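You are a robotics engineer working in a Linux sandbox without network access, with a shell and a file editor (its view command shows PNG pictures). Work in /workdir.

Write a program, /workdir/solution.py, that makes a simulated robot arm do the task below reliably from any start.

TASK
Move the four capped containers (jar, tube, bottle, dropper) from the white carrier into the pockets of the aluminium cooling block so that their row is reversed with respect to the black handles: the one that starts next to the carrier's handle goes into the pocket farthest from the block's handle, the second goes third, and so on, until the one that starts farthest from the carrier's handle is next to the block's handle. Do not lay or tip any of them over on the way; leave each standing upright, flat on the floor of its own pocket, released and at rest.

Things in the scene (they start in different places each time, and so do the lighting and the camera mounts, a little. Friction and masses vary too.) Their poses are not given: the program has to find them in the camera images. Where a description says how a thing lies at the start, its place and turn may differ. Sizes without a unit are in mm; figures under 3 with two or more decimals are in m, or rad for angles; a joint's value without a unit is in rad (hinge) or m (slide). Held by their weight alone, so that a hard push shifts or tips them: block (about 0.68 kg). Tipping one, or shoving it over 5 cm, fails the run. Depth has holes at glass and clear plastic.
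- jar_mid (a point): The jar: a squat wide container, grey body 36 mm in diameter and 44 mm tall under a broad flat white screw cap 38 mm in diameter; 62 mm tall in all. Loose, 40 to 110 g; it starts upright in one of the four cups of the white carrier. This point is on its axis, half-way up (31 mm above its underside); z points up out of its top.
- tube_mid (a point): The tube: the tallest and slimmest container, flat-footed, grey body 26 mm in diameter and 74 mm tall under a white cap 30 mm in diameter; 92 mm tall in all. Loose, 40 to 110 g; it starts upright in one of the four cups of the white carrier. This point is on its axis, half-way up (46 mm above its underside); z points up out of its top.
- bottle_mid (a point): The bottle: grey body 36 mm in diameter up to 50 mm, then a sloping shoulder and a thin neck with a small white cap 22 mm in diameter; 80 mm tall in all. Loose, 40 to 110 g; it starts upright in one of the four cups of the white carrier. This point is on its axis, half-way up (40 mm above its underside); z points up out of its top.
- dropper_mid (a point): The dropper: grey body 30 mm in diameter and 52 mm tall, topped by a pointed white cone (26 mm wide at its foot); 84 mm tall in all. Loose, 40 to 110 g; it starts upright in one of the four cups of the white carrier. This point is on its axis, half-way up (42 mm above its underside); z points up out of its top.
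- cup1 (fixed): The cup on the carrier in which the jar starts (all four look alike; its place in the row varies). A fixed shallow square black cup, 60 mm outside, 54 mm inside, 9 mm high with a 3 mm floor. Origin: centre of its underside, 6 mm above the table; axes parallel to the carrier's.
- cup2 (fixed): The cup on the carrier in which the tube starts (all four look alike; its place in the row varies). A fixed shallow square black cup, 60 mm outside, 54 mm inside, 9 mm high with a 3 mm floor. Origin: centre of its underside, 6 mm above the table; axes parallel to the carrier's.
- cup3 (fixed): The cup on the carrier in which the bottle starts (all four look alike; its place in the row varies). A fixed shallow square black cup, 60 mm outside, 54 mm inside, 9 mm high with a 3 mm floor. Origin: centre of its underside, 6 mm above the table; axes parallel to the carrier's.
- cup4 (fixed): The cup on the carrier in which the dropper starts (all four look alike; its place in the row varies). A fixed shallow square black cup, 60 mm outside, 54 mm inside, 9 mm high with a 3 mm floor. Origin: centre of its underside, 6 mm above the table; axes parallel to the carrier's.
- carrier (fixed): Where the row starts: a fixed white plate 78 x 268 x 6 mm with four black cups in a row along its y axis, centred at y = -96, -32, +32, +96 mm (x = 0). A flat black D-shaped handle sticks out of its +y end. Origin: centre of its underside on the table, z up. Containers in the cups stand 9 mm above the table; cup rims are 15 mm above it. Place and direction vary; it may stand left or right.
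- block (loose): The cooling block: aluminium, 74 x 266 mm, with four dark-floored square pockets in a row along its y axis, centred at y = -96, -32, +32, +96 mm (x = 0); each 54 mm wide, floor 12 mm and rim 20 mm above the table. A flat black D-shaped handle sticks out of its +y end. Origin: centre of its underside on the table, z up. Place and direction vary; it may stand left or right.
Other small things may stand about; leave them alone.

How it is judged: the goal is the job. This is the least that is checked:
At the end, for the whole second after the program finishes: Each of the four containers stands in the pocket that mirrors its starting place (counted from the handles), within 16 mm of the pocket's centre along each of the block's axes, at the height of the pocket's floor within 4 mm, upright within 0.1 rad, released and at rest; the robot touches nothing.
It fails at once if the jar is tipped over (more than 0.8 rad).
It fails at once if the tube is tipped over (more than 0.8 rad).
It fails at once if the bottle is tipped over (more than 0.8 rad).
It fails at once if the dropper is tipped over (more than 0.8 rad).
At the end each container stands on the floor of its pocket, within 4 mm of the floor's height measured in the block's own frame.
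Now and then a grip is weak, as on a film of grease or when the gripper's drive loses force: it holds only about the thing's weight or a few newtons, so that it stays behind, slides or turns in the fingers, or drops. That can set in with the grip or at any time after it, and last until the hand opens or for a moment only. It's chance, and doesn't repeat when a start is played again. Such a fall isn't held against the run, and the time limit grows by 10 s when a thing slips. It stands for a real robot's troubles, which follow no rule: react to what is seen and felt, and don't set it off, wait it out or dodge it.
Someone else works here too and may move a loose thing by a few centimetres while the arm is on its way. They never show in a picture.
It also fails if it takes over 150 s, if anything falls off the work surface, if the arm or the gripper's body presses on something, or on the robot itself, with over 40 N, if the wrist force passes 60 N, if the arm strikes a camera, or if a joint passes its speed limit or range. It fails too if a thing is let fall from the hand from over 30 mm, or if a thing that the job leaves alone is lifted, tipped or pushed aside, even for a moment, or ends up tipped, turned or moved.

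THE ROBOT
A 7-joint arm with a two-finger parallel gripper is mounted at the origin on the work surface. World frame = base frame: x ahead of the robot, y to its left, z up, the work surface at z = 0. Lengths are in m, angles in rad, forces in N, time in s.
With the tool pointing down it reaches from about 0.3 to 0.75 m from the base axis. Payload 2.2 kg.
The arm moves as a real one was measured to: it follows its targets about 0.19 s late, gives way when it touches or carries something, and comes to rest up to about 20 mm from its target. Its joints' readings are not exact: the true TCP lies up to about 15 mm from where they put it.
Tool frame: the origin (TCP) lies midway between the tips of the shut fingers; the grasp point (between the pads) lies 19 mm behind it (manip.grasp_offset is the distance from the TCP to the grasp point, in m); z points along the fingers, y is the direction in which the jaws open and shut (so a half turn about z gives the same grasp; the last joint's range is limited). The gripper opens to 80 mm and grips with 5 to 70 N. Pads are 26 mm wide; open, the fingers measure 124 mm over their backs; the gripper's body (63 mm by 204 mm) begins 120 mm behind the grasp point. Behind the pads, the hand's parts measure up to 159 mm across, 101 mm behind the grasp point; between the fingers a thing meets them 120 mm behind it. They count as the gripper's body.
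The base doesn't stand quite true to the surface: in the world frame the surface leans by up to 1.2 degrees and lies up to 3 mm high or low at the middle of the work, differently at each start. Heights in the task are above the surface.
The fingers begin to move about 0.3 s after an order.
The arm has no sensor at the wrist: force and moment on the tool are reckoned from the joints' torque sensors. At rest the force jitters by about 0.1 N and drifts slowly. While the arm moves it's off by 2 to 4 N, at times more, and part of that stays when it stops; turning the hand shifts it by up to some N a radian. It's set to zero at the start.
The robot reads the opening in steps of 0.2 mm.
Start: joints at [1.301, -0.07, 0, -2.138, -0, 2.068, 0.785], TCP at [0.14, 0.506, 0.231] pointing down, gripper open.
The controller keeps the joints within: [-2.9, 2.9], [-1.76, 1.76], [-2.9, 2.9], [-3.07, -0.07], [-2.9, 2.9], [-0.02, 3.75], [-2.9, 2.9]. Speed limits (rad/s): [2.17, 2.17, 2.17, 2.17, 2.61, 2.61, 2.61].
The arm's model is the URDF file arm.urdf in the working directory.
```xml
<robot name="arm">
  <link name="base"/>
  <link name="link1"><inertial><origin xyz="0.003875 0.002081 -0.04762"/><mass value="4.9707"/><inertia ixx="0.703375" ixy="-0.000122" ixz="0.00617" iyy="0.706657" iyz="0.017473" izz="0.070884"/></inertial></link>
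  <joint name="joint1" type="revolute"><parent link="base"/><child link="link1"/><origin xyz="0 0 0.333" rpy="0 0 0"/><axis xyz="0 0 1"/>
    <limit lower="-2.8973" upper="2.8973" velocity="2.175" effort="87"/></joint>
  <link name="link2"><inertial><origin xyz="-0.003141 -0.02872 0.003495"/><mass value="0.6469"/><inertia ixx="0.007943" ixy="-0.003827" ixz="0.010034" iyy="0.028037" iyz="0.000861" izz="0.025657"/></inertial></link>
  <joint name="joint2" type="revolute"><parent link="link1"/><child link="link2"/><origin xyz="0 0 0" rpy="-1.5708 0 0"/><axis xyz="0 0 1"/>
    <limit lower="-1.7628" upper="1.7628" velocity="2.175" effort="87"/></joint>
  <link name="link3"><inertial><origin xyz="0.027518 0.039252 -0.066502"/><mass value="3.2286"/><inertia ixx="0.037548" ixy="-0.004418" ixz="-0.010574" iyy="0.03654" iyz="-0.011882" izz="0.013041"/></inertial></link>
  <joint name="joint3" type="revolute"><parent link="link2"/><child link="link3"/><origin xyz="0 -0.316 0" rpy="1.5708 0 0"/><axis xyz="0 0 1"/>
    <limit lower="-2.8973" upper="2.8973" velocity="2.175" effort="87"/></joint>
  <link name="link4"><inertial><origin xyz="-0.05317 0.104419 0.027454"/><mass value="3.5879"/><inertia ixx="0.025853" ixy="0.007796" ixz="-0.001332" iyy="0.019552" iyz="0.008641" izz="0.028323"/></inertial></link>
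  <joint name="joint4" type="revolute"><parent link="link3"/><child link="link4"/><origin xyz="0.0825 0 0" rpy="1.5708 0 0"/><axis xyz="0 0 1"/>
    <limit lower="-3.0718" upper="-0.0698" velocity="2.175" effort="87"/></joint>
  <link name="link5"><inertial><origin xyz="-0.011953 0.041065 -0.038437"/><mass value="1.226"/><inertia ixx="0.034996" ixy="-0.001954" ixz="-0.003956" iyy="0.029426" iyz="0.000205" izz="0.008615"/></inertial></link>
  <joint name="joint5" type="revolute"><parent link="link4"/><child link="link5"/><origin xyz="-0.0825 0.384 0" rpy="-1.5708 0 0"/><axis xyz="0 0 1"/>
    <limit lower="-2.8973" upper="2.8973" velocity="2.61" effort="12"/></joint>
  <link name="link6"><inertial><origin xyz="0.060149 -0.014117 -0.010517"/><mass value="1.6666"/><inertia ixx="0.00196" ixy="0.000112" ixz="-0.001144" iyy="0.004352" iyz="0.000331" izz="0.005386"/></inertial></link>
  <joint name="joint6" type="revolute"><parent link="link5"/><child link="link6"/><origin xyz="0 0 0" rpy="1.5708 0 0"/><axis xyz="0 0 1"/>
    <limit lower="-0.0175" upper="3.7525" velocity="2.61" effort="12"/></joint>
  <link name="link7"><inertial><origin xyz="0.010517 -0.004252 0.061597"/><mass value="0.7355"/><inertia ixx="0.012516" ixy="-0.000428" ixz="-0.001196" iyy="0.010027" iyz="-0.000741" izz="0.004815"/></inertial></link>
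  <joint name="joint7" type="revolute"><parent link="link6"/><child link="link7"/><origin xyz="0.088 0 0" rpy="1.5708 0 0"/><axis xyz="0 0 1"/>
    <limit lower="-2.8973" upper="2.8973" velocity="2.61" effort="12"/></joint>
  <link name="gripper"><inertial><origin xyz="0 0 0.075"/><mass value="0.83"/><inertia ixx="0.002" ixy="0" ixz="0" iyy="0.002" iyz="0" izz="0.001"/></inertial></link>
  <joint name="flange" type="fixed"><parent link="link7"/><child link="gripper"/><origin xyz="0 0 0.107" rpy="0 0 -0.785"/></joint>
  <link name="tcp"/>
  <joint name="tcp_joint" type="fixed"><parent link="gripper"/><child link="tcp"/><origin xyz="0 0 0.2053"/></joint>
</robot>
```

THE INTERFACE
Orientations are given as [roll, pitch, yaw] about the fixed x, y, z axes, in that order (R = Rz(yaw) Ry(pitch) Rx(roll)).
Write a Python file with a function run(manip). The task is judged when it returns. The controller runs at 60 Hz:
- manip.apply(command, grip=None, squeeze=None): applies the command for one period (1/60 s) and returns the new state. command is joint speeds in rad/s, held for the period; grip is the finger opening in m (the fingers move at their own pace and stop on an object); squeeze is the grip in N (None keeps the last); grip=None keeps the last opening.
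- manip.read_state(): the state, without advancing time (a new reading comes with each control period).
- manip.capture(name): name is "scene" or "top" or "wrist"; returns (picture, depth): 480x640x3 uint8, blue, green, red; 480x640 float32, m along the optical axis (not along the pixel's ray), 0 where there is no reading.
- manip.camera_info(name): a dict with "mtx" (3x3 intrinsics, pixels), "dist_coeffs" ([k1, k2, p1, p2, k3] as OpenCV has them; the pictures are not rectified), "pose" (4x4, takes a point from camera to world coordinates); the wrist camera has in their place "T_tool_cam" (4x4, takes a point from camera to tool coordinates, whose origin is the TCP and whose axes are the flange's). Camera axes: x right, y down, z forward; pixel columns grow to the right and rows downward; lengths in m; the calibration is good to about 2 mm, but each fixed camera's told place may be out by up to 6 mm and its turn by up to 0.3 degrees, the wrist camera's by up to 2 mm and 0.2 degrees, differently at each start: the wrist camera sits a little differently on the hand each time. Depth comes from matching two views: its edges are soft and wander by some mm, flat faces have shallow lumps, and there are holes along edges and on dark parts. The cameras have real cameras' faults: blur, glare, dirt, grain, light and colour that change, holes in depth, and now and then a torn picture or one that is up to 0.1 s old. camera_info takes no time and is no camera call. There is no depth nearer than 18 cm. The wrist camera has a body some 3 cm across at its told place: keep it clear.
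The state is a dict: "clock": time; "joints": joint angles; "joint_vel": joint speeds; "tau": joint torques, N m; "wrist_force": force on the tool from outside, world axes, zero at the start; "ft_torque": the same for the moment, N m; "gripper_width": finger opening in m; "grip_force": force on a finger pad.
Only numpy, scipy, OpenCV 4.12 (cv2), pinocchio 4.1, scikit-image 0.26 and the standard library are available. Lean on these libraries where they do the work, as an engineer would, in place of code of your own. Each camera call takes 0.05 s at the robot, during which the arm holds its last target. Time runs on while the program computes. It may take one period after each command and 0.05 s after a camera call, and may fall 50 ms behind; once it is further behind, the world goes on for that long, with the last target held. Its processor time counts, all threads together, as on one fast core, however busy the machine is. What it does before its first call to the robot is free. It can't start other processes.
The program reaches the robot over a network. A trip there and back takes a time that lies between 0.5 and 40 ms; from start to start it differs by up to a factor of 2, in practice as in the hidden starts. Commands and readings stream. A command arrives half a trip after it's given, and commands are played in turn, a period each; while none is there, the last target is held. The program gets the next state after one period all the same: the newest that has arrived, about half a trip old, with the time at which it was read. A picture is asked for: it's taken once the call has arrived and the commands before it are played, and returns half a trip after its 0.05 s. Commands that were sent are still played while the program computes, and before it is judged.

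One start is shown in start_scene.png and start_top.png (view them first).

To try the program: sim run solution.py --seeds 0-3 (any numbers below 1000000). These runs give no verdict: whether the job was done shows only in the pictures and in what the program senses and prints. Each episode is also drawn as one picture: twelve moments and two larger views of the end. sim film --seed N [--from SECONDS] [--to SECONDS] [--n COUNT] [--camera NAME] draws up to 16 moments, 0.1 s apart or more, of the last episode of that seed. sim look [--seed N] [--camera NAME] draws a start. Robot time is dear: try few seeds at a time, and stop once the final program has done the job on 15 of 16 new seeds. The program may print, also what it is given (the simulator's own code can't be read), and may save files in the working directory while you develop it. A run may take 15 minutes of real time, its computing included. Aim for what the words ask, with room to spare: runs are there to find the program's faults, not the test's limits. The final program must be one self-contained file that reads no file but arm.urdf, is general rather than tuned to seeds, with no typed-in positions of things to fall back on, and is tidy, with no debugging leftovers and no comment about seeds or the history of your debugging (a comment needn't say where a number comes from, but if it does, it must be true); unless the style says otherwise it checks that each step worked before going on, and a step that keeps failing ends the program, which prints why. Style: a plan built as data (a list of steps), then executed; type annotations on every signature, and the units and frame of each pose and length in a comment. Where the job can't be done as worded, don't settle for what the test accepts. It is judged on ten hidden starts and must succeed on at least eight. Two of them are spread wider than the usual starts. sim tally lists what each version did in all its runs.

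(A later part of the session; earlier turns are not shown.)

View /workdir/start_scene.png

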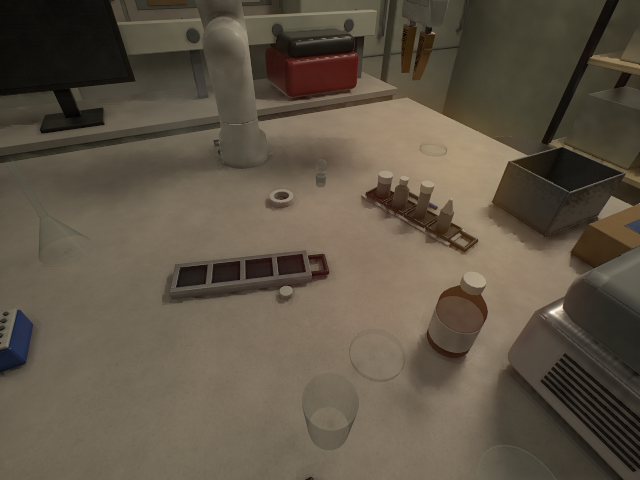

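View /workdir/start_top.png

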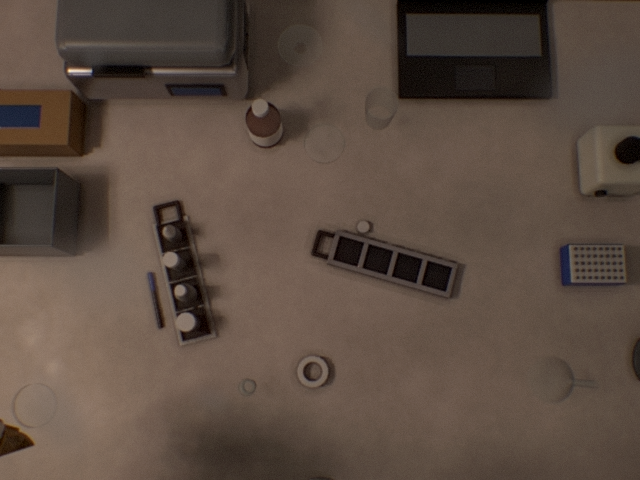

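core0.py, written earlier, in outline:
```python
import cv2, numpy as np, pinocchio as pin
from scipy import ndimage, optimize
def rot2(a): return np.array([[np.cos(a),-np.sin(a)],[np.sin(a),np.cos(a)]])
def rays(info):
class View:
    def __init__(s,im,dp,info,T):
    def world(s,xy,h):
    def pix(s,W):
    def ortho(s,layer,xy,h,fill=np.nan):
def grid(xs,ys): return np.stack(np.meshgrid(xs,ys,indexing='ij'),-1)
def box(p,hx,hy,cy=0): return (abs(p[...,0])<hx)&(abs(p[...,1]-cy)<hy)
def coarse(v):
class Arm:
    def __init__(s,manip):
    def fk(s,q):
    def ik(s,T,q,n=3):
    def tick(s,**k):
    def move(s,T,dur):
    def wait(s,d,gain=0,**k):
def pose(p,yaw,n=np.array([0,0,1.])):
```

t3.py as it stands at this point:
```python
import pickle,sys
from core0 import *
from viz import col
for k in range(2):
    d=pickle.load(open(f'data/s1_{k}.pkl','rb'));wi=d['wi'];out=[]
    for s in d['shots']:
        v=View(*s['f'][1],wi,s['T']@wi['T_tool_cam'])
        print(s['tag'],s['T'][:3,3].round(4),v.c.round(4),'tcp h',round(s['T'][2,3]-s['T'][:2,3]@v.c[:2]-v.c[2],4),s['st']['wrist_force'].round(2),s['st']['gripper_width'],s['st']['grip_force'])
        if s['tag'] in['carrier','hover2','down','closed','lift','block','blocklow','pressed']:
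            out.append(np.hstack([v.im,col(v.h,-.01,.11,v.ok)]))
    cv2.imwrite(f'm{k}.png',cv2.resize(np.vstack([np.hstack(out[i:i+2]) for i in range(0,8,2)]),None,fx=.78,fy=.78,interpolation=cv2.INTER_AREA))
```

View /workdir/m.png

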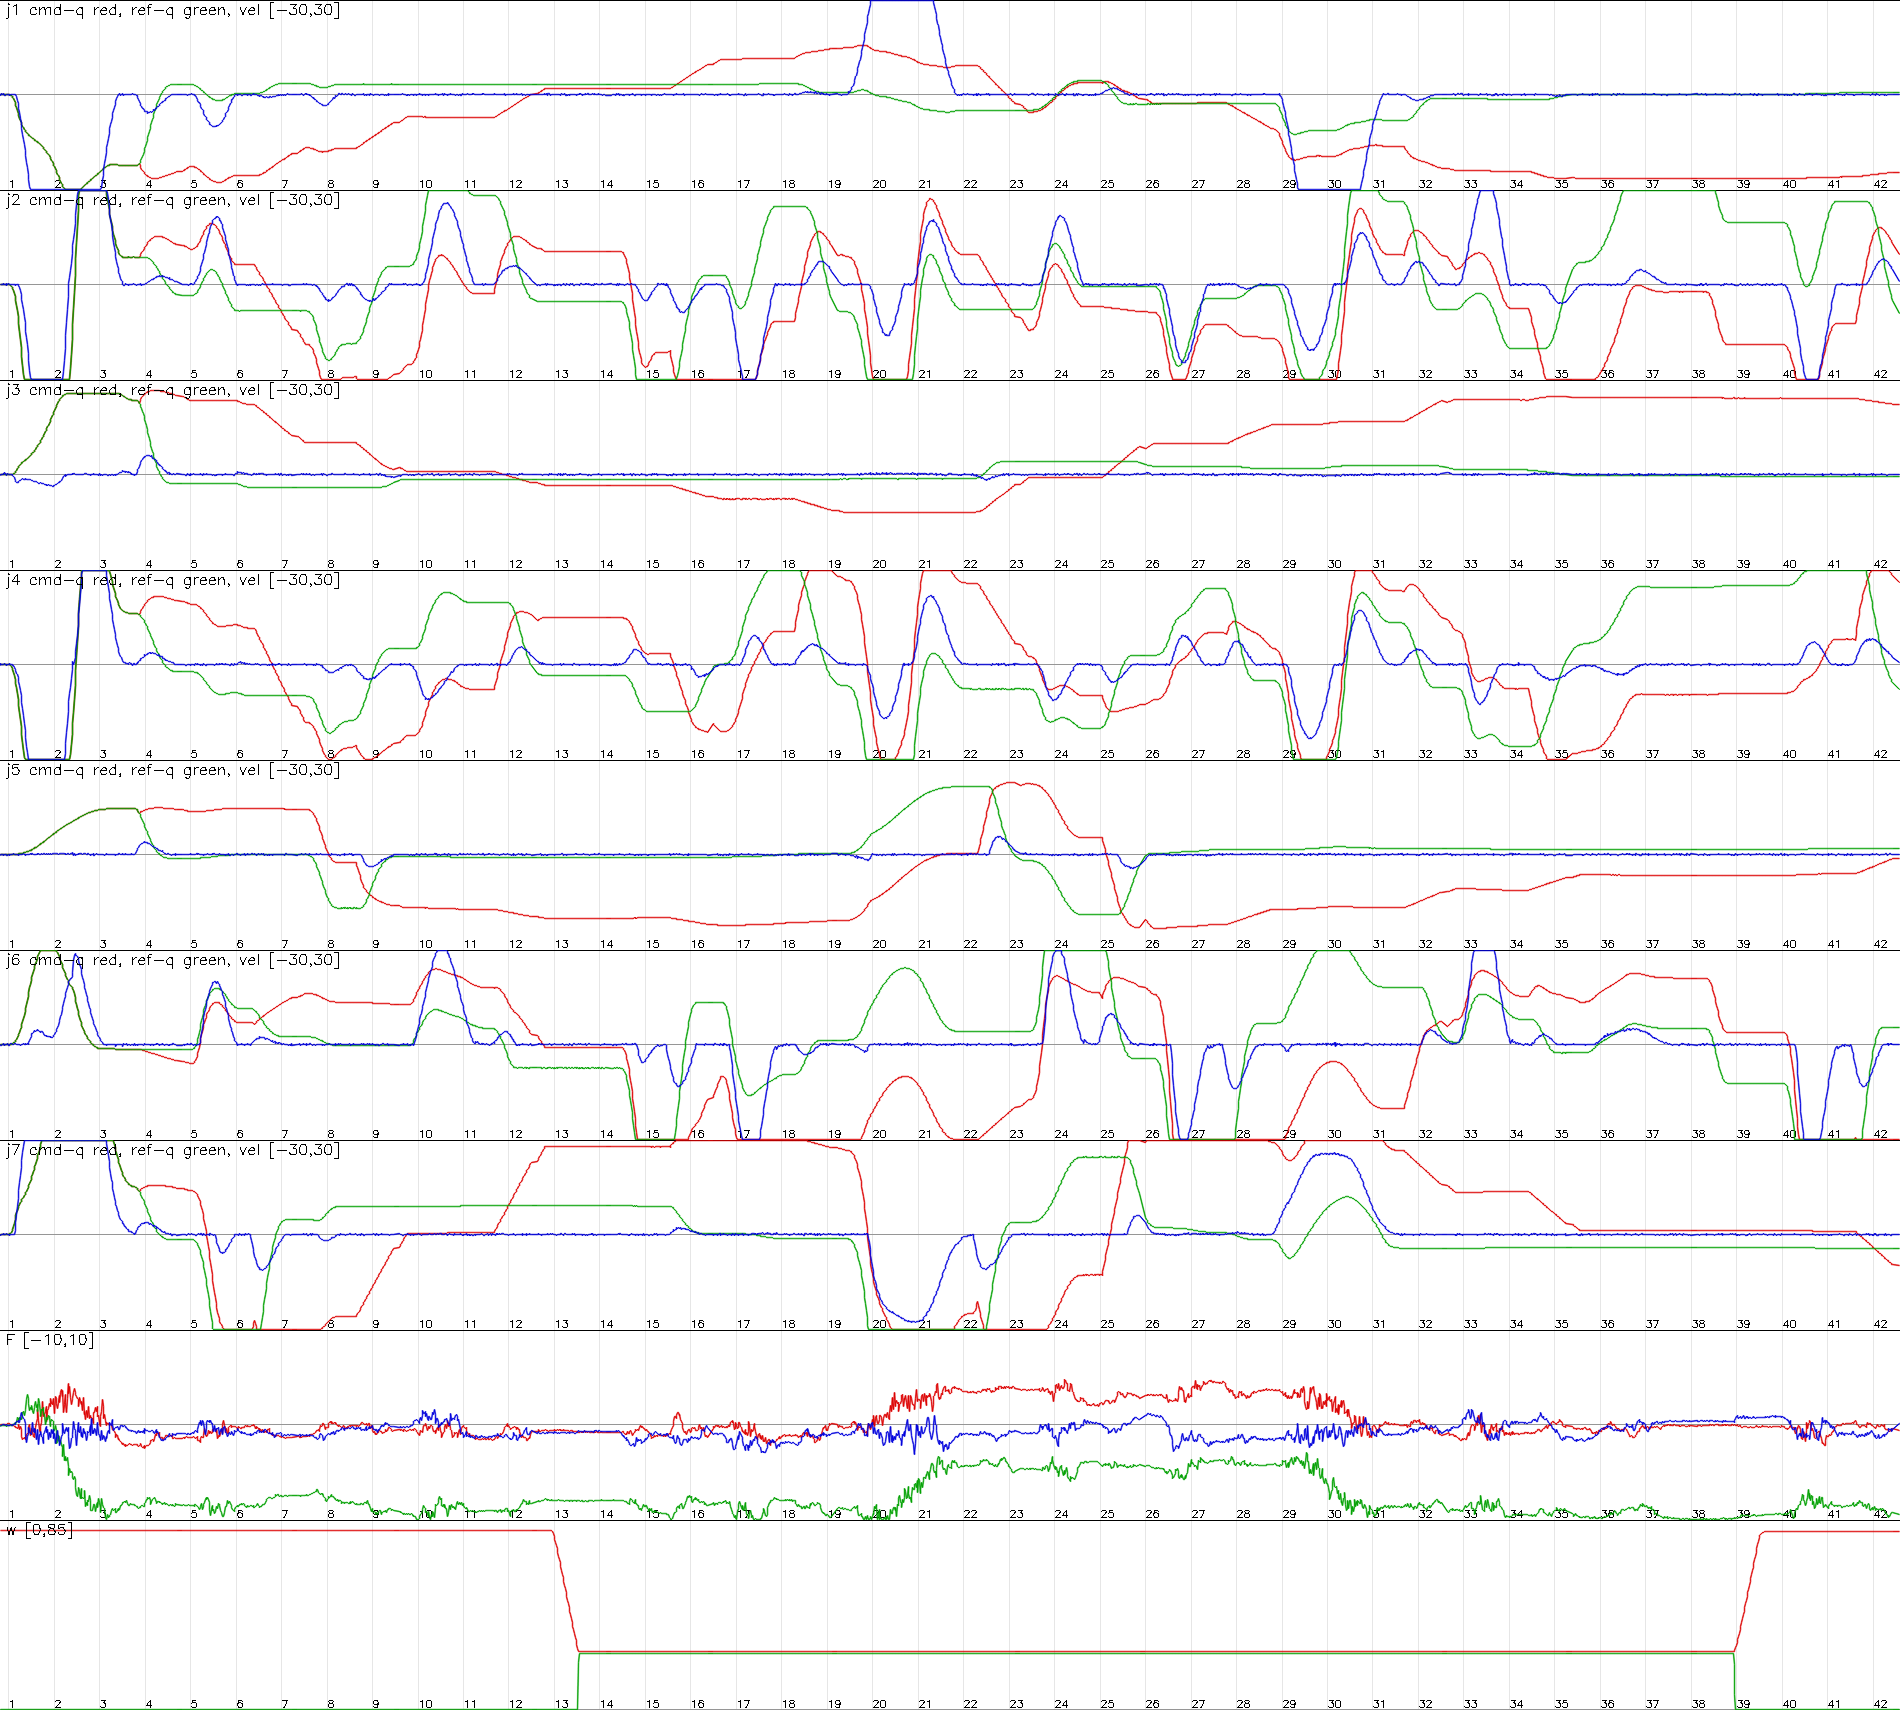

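```bash
cd /workdir; cat > t5.py <<'E'
import pickle
from core0 import *
from scipy.signal import savgol_filter as sg
np.set_printoptions(precision=3,suppress=True,linewidth=150)
model=pin.buildModelFromUrdf('arm.urdf');data=model.createData();f=model.getFrameId('tcp');ff=model.getFrameId('gripper')
for k in range(2):
  d=pickle.load(open(f'data/s1_{k}.pkl','rb'));L=d['log'];g=lambda k:np.array([l[k] for l in L])
  t=g('clock');q=g('joints');cmd=g('cmd');v=sg(g('joint_vel'),7,2,axis=0);a=sg(g('joint_vel'),9,2,deriv=1,delta=DT,axis=0)
  print(np.unique(np.diff(t).round(3),return_counts=True))
  J=np.array([pin.computeFrameJacobian(model,data,x,ff,pin.LOCAL_WORLD_ALIGNED).copy() for x in q])
  Ma=np.array([pin.rnea(model,data,x,y,z).copy()-pin.computeGeneralizedGravity(model,data,x) for x,y,z in zip(q,v,a)])
  for dl in range(0,9,1):
    e=np.vstack([cmd[:1].repeat(dl,0),cmd[:len(cmd)-dl]])-q
    rows=[];y=[];jj=[]
    Jt=lambda s,x:np.einsum('nij,ni->nj',J[:,s],np.einsum('nij,nj->ni',J[:,s],x))
    Pe,Re,Pv,Rv=Jt(slice(0,3),e),Jt(slice(3,6),e),Jt(slice(0,3),v),Jt(slice(3,6),v)
    Kq=np.array([40,30,50,25,35,25,10.]);Dq=np.array([4,6,5,5,3,2,1.])
    res=[]
    for j in range(7):
      m=abs(v[:,j])>.025
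      if m.sum()<20: res.append([np.nan]*5);continue
      A=np.c_[np.sign(v[m,j]),np.ones(m.sum()),v[m,j],a[m,j]]
      y=(Kq*e+400*Pe+15*Re-Dq*v-37*Pv-2*Rv-Ma)[m,j]
      c=np.linalg.lstsq(A,y,rcond=None)[0];res.append(np.r_[c,np.std(A@c-y)])
    res=np.array(res);print(dl,res[:,4])
    if dl in(1,3): print(res.T)
E
python3 t5.py
```

```text
(array([0.017, 0.133, 0.142]), array([2399,    8,    5]))
0 [0.719 0.667 1.285 0.484 0.018 0.212 0.285]
1 [0.551 0.537 1.012 0.386 0.015 0.171 0.221]
[[ 1.569  1.459  3.184  1.231  0.874  0.706  0.528]
 [-0.136 -1.169 -3.274  0.567  0.017 -0.067 -0.039]
 [ 8.858  2.756 26.84   3.224  1.213  1.209  3.022]
 [ 1.489  0.935 -0.494  0.847  0.288  0.136  0.402]
 [ 0.551  0.537  1.012  0.386  0.015  0.171  0.221]]
2 [0.391 0.411 0.737 0.29  0.012 0.13  0.159]
3 [0.24  0.29  0.46  0.2   0.011 0.089 0.097]
[[ 1.214  1.309  1.824  1.079  0.849  0.706  0.534]
 [-0.209 -1.173 -1.303  0.592  0.011 -0.074 -0.041]
 [ 4.789  1.469 13.017  1.881  0.587  0.788  1.439]
 [ 0.674  0.494 -0.2    0.448  0.149  0.085  0.191]
 [ 0.24   0.29   0.46   0.2    0.011  0.089  0.097]]
4 [0.098 0.187 0.182 0.132 0.01  0.052 0.037]
5 [0.052 0.147 0.102 0.133 0.011 0.031 0.023]
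6 [0.178 0.209 0.381 0.205 0.014 0.054 0.081]
7 [0.305 0.319 0.662 0.302 0.017 0.093 0.138]
8 [0.428 0.442 0.943 0.407 0.021 0.134 0.195]
(array([0.017, 0.142, 0.15 ]), array([2399,    5,    8]))
0 [0.822 0.923 0.179 0.724 0.032 0.114 0.079]
1 [0.654 0.781 0.148 0.599 0.029 0.099 0.065]
[[ 1.113  1.841  0.746  1.358  0.819  0.75   0.565]
 [ 0.074 -1.428  0.277  0.589 -0.148 -0.162 -0.057]
 [12.585  2.905  9.372  3.065  2.851  0.768  0.484]
 [ 1.92   1.195  0.367  0.807  0.399  0.14   0.113]
 [ 0.654  0.781  0.148  0.599  0.029  0.099  0.065]]
2 [0.491 0.643 0.118 0.476 0.026 0.083 0.051]
3 [0.333 0.515 0.088 0.36  0.024 0.069 0.036]
[[ 1.021  1.599  0.785  1.142  0.809  0.729  0.553]
 [-0.098 -1.411  0.255  0.598 -0.148 -0.168 -0.048]
 [ 7.234  1.805  5.257  1.993  1.971  0.606  0.315]
 [ 0.964  0.686  0.19   0.456  0.225  0.095  0.077]
 [ 0.333  0.515  0.088  0.36   0.024  0.069  0.036]]
4 [0.182 0.408 0.061 0.259 0.024 0.057 0.022]
5 [0.049 0.347 0.042 0.2   0.024 0.051 0.008]
6 [0.125 0.357 0.047 0.22  0.027 0.052 0.01 ]
7 [0.264 0.435 0.07  0.305 0.03  0.062 0.025]
8 [0.403 0.554 0.099 0.416 0.034 0.076 0.04 ]
```

```bash
cd /workdir; cat > t5.py <<'E'
import pickle
from core0 import *
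from scipy.signal import savgol_filter as sg
np.set_printoptions(precision=3,suppress=True,linewidth=150)
model=pin.buildModelFromUrdf('arm.urdf');data=model.createData();f=model.getFrameId('tcp');ff=model.getFrameId('gripper')
for k in range(2):
  d=pickle.load(open(f'data/s1_{k}.pkl','rb'));L=d['log'];g=lambda k:np.array([l[k] for l in L])
  t=g('clock');q=g('joints');cmd=g('cmd');v=sg(g('joint_vel'),7,2,axis=0);a=sg(g('joint_vel'),9,2,deriv=1,delta=DT,axis=0)
  J=np.array([pin.computeFrameJacobian(model,data,x,ff,pin.LOCAL_WORLD_ALIGNED).copy() for x in q])
  Ma=np.array([pin.rnea(model,data,x,y,z).copy()-pin.computeGeneralizedGravity(model,data,x) for x,y,z in zip(q,v,a)])
  def F(p,show=False):
    dl,kx,dx,kr=p
    e=np.array([np.interp(np.arange(len(q))-dl,np.arange(len(q)),c) for c in cmd.T]).T-q
    Jt=lambda s,x:np.einsum('nij,ni->nj',J[:,s],np.einsum('nij,nj->ni',J[:,s],x))
    Pe,Re,Pv,Rv=Jt(slice(0,3),e),Jt(slice(3,6),e),Jt(slice(0,3),v),Jt(slice(3,6),v)
    Kq=np.array([40,30,50,25,35,25,10.]);Dq=np.array([4,6,5,5,3,2,1.]);r=[];C=[]
    for j in range(7):
      m=abs(v[:,j])>.02
      A=np.c_[np.sign(v[m,j]),np.ones(m.sum()),v[m,j]]
      y=(Kq*e+kx*Pe+kr*Re-Dq*v-dx*Pv-2*Rv-Ma)[m,j]
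      c=np.linalg.lstsq(A,y,rcond=None)[0];r.append(A@c-y);C.append(np.r_[c,np.std(A@c-y)])
    if show: print(np.array(C).T)
    return np.concatenate(r)
  p=optimize.least_squares(F,[4.7,400,37,15],x_scale=[1,100,10,5]).x;print(p);F(p,1)
E
python3 t5.py
```

```text
[  5.075 373.959  31.829  16.546]
[[ 0.945  1.129  0.689  0.895  0.873  0.738  0.566]
 [-0.258 -1.128  0.267  0.58   0.01  -0.085 -0.044]
 [ 1.202  0.144  1.676  0.418 -1.008  0.22   0.255]
 [ 0.049  0.144  0.055  0.126  0.013  0.041  0.021]]
[  4.932 313.287  27.394  15.913]
[[ 0.833  1.121  0.839  0.798  0.803  0.742  0.558]
 [-0.228 -1.143  0.229  0.483 -0.147 -0.197 -0.042]
 [ 2.085  0.7    0.737  0.717  1.188  0.558  0.129]
 [ 0.1    0.285  0.077  0.209  0.032  0.079  0.029]]
```

```bash
cd /workdir; cat > plant.py <<'E'
import numpy as np,pinocchio as pin,collections
class Plant:
    grasp_offset=.0189
    def __init__(s,delay=5,fs=1.,kx=380,seed=0):
        s.model=pin.buildModelFromUrdf('arm.urdf');s.data=s.model.createData();s.ff=s.model.getFrameId('gripper')
        s.q=np.array([1.301,-0.07,0,-2.138,0,2.068,0.785]);s.v=np.zeros(7);s.c=s.q.copy();s.buf=collections.deque([s.c.copy()]*delay);s.t=0
        r=np.random.default_rng(seed);s.r=r
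        s.f=np.array([.9,1.13,.75,.85,.84,.74,.56])*fs*r.uniform(.88,1.12,7);s.b=np.array([-.25,-1.13,.25,.55,0,-.1,-.04]);s.kx=kx;s.fr=np.zeros(7)
    def read_state(s): return dict(clock=s.t,joints=s.q+s.r.normal(0,1e-5,7),joint_vel=s.v+s.r.normal(0,.001,7),wrist_force=np.zeros(3),gripper_width=.08,grip_force=0.)
    def apply(s,u,grip=None,squeeze=None):
        s.c=s.c+np.asarray(u)/60;s.buf.append(s.c.copy());c=s.buf.popleft();h=1/240
        J=pin.computeFrameJacobian(s.model,s.data,s.q,s.ff,pin.LOCAL_WORLD_ALIGNED)
        K=np.diag([40,30,50,25,35,25,10.])+J.T@np.diag([s.kx]*3+[15]*3)@J;D=np.diag([5,6.3,6,5.4,3.3,2.3,1.2])+J.T@np.diag([31]*3+[2]*3)@J
        M=pin.crba(s.model,s.data,s.q);M=np.triu(M)+np.triu(M,1).T+np.eye(7)*.05;W=np.linalg.inv(M+h*D)*h
        for _ in range(4):
            v=s.v+W@(K@(c-s.q)-D@s.v-s.b+s.fr)
            for it in range(4):
                for j in range(7):
                    n=np.clip(s.fr[j]-v[j]/W[j,j],-s.f[j],s.f[j]);v=v+W[:,j]*(n-s.fr[j]);s.fr[j]=n
            s.v=v;s.q=s.q+h*v
        s.t+=1/60;return s.read_state()
E
cat > t6.py <<'E'
from core0 import *
from plant import Plant
import collections,itertools
np.set_printoptions(precision=1,suppress=True,linewidth=170)
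class A2(Arm):
    def setup(s,kp,ki,e0,ff):
        s.kp,s.ki,s.e0,s.ff=kp,ki,e0,ff;s.hist=collections.deque([s.ref.copy()]*6,maxlen=6);s.I=np.zeros(7);s.fl=s.model.getFrameId('gripper');s.err=[]
    def tick(s,**k):
        v=(s.ref-s.hist[-1])/DT;s.hist.append(s.ref.copy());e=s.hist[0]-s.st['joints']
        J=pin.computeFrameJacobian(s.model,s.data,s.ref,s.fl,pin.LOCAL_WORLD_ALIGNED)
        K=np.diag([40,30,50,25,35,25,10.])+J.T@np.diag([380]*3+[15]*3)@J;D=np.diag([5,6,6,5,3,2,1.])+J.T@np.diag([31]*3+[2]*3)@J
        F=np.array([.9,1.13,.75,.85,.84,.74,.56])
        s.I=np.clip(s.I+s.ki*DT*K@np.clip(e,-.01,.01),-2.5,2.5)
        tau=D@v+s.ff*F*np.clip(v/.01+e/s.e0,-1,1)+s.I
        tgt=s.ref+s.kp*e+np.linalg.solve(K,tau)
        u=np.clip((tgt-s.cmd)/DT,-2,2);s.cmd+=u*DT;s.st=s.m.apply(u)
        s.err.append((s.fk(s.st['joints'])[:3,3]-s.fk(s.hist[0])[:3,3])*1e3)
def test(par,**pk):
    a=A2(Plant(**pk));a.setup(*par);R=[]
    for p,y,d in [([.48,-.12,.15],-.3,2.5),([.49,-.13,.15],-.3,.5),([.49,-.13,.03],-.3,1.3),([.49,-.13,.15],-.3,1.),([.65,.27,.15],1.3,2.),([.655,.265,.05],1.3,1.2),([.653,.267,.03],1.3,1.2)]:
        n=len(a.err);a.move(pose(p,y),d);a.wait(.9);E=np.linalg.norm(a.err[n:],axis=1);R.append([E.max(),E[-36],E[-18],E[-1]])
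    return np.array(R)
for par in [(0,1.5,.003,.9),(.5,1.5,.003,.9),(.5,1.5,.006,.9),(1,1.5,.006,.9),(.5,3,.006,.9),(.5,.7,.003,.9),(.8,1,.004,.85)]:
    R=np.array([test(par,**pk) for pk in [dict(),dict(delay=7,fs=.8,seed=1),dict(delay=4,fs=1.25,seed=2)]])
    print(par,'mean',R[:,1:].mean(1).ravel(),'max',R[:,1:].max(1).ravel())
E
time python3 t6.py
```

```text
(0, 1.5, 0.003, 0.9) mean [8.7 1.9 1.5 1.1 9.8 2.1 1.2 1.  9.1 2.2 1.8 1.5] max [13.7  2.9  2.2  1.9 16.3  3.9  3.3  2.6 14.2  4.3  3.4  2.8]
(0.5, 1.5, 0.003, 0.9) mean [7.  2.2 1.  0.8 8.1 2.8 2.  1.1 7.1 1.4 0.9 0.9] max [12.4  3.8  1.6  1.  14.9  6.2  4.   1.4 12.5  1.9  1.5  1.4]
(0.5, 1.5, 0.006, 0.9) mean [7.2 2.7 1.3 1.2 8.4 2.8 1.4 1.2 7.2 1.3 0.9 0.8] max [12.6  3.9  1.6  1.4 14.5  6.2  3.2  1.7 12.5  2.2  1.8  1.7]
(1, 1.5, 0.006, 0.9) mean [ 6.4  2.   0.9  0.8 11.7  8.1  8.3  7.6  6.5  1.2  1.1  1. ] max [11.4  3.3  1.8  1.2 17.9 15.9 15.9 14.5 11.5  2.1  1.8  1.8]
(0.5, 3, 0.006, 0.9) mean [7.9 3.2 1.3 1.1 9.7 3.9 2.2 1.3 7.8 1.7 1.2 0.9] max [13.9  4.8  2.5  2.  17.1  6.7  4.3  1.7 13.9  2.6  2.2  1.7]
(0.5, 0.7, 0.003, 0.9) mean [6.5 2.  1.  0.9 7.6 2.5 1.6 1.2 6.7 1.5 1.  0.9] max [11.2  4.2  1.1  1.1 14.5  6.9  2.7  1.8 11.8  2.1  1.8  1.7]
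(0.8, 1, 0.004, 0.85) mean [6.2 1.7 0.8 0.7 7.6 2.9 2.6 1.6 6.4 1.3 1.1 1.1] max [11.2  3.2  1.5  1.  13.8  6.8  6.1  3.3 11.1  2.2  1.9  1.7]

real	0m11.013s
user	0m11.545s
sys	0m0.072s
```

```bash
cd /workdir; cat > t7.py <<'E'
import pickle
from core0 import *
out=[];prof=[]
for k in range(2):
    d=pickle.load(open(f'data/s1_{k}.pkl','rb'));wi=d['wi']
    for s in d['shots']:
        if s['tag'] in['closed','lift1','lift','block','blocklow']:
            dp=s['f'][1][1];P=(rays(wi)*dp[...,None])@wi['T_tool_cam'][:3,:3].T+wi['T_tool_cam'][:3,3]
            p=P[(dp>0)&(abs(P[...,1])<.005)];im=np.full((440,380,3),255,np.uint8)
            for g in range(-100,100,10): cv2.line(im,(0,120+g*4),(380,120+g*4),(200,200,200) if g else (0,0,255));cv2.line(im,(160+g*4,0),(160+g*4,440),(200,200,200) if g else (0,0,255))
            for a in p: cv2.circle(im,(int(160+a[0]*4e3),int(120+a[2]*4e3)),0,(0,0,0))
            cv2.putText(im,s['tag'],(5,15),0,.5,(255,0,0));out.append(im)
        if s['tag']=='hover2':
            v=View(*s['f'][1],wi,s['T']@wi['T_tool_cam']);m=v.ok&(v.h<.11)
            ex=s['T'][:2,0];ey=s['T'][:2,1];r=v.xy[m]-s['T'][:2,3];x=r@ex;y=r@ey;h=v.h[m]
            im=np.full((480,1900,3),255,np.uint8)
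            for g in range(-300,300,10): cv2.line(im,(0,460-g*4),(1900,460-g*4),(220,220,220));cv2.line(im,(950+g*4,0),(950+g*4,480),(220,220,220))
            w=abs(y)<.006
            for a,b in zip(x[w],h[w]): cv2.circle(im,(int(950+a*4e3),int(460-b*4e3)),0,(0,0,0))
            prof.append(im)
cv2.imwrite('m.png',np.vstack([np.hstack(out[:5]),np.hstack(out[5:])]+prof))
E
python3 t7.py
```

View /workdir/m.png

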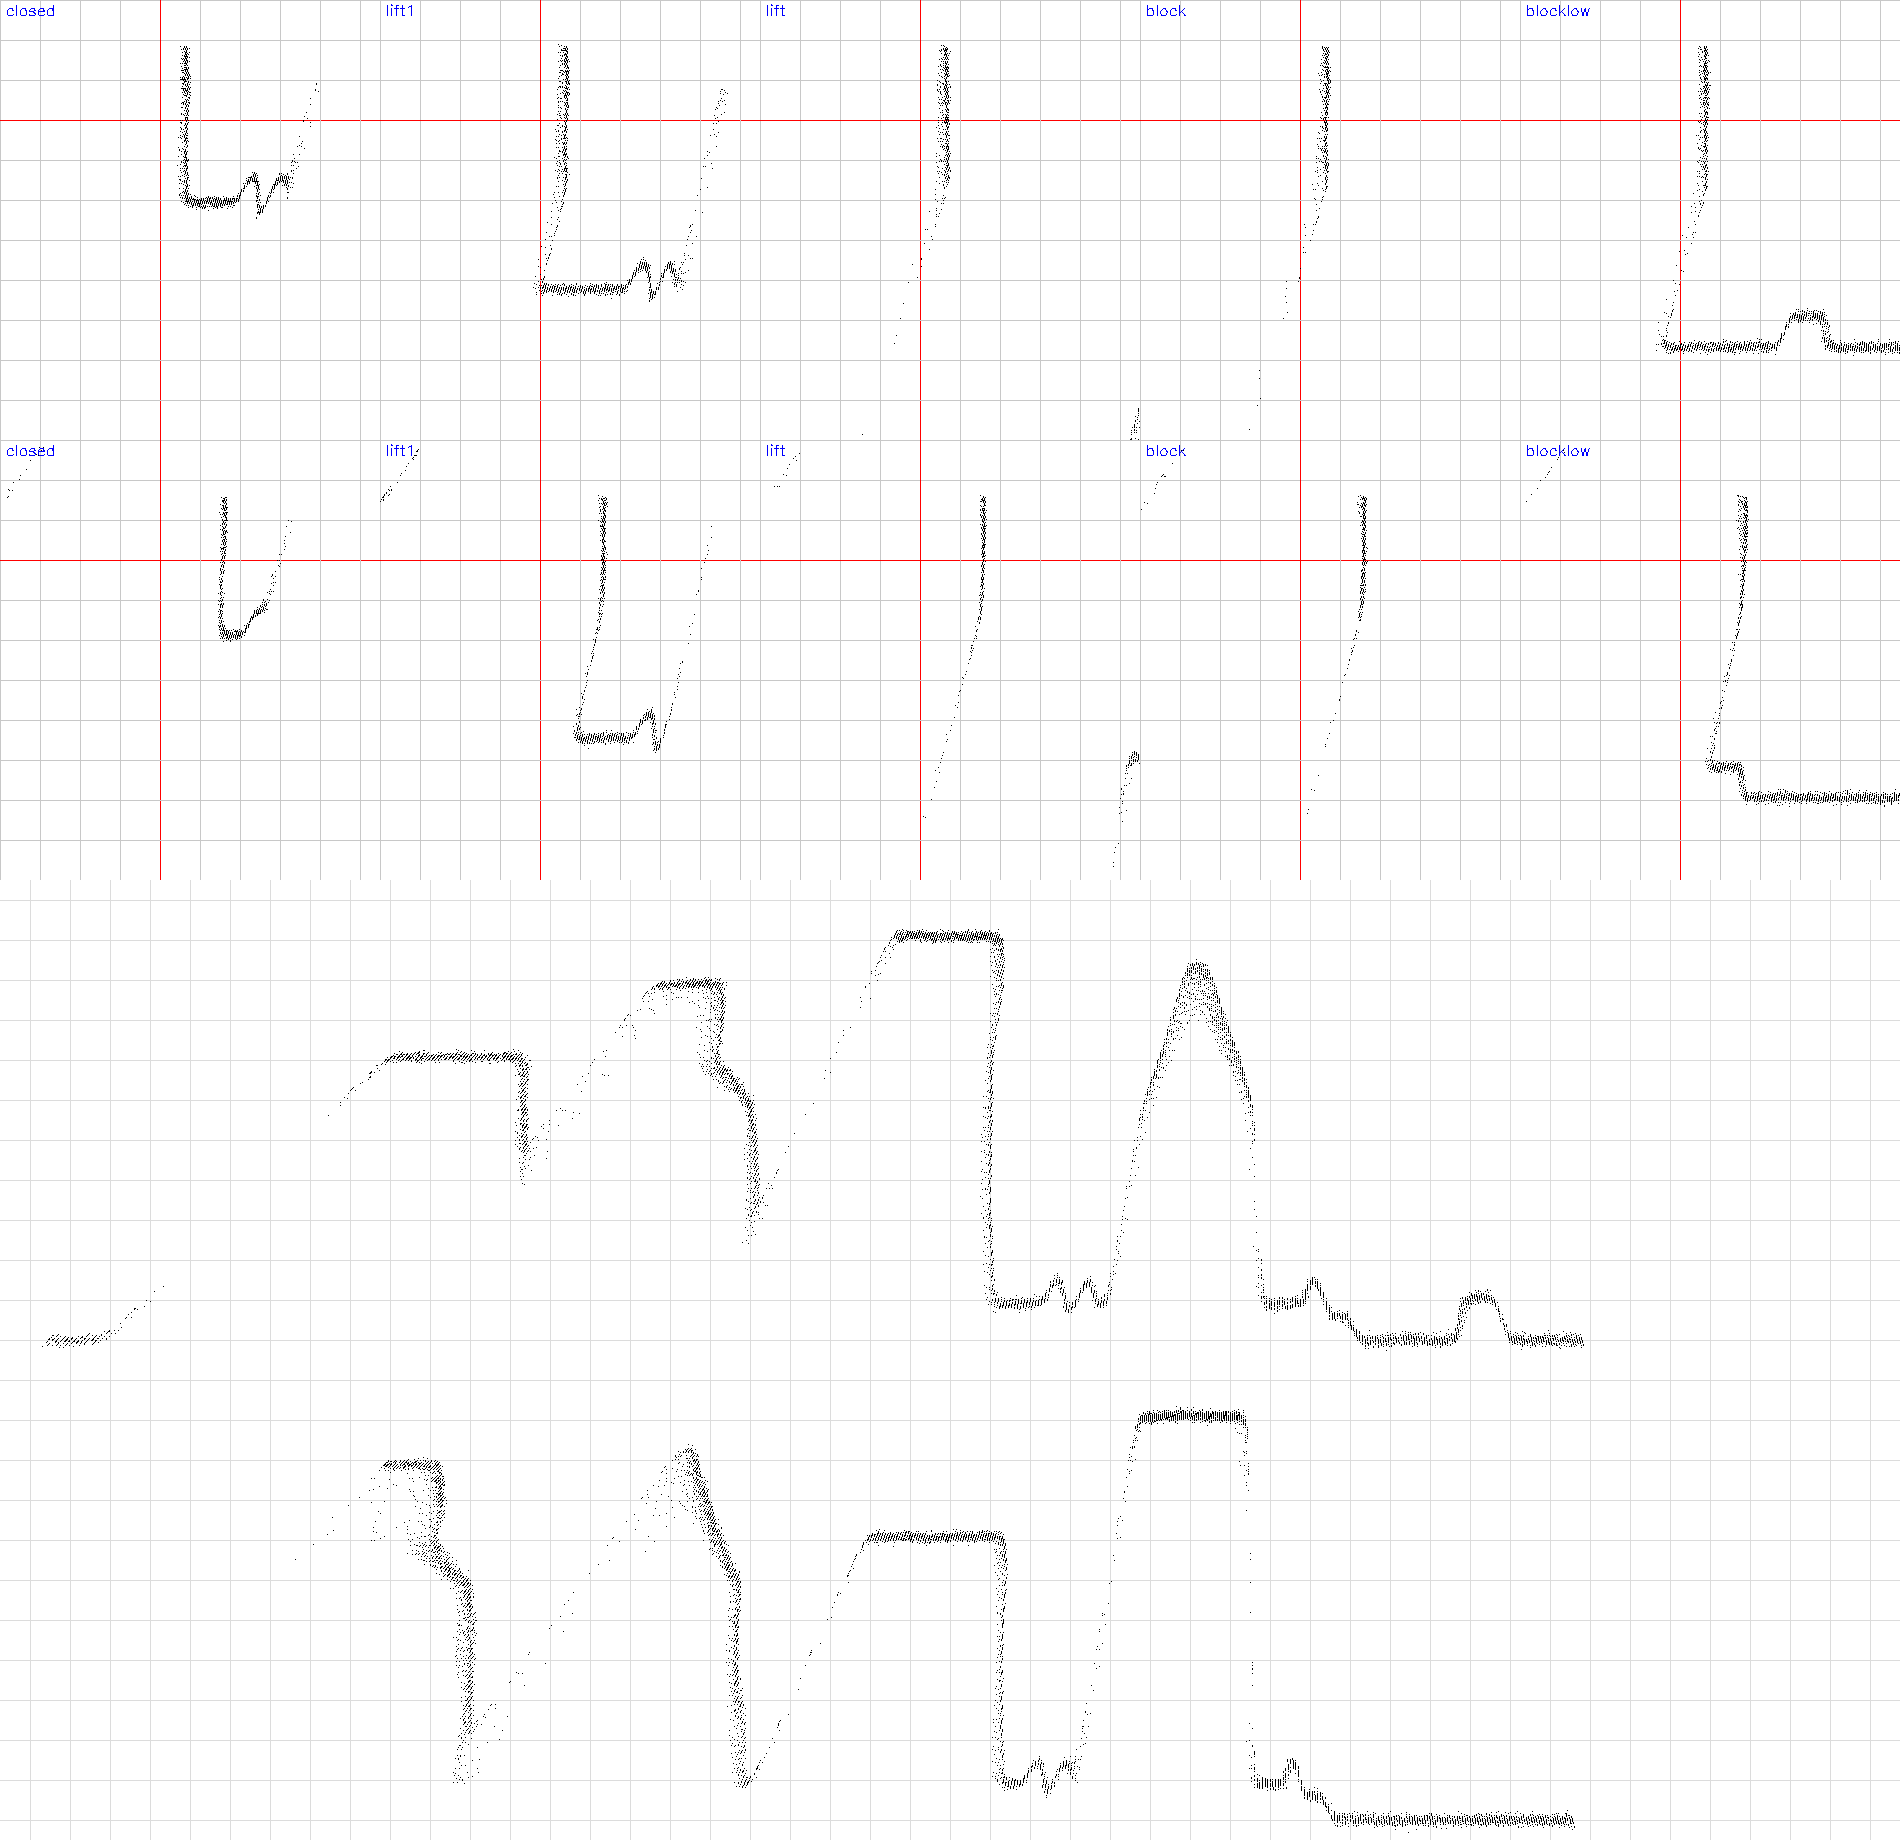

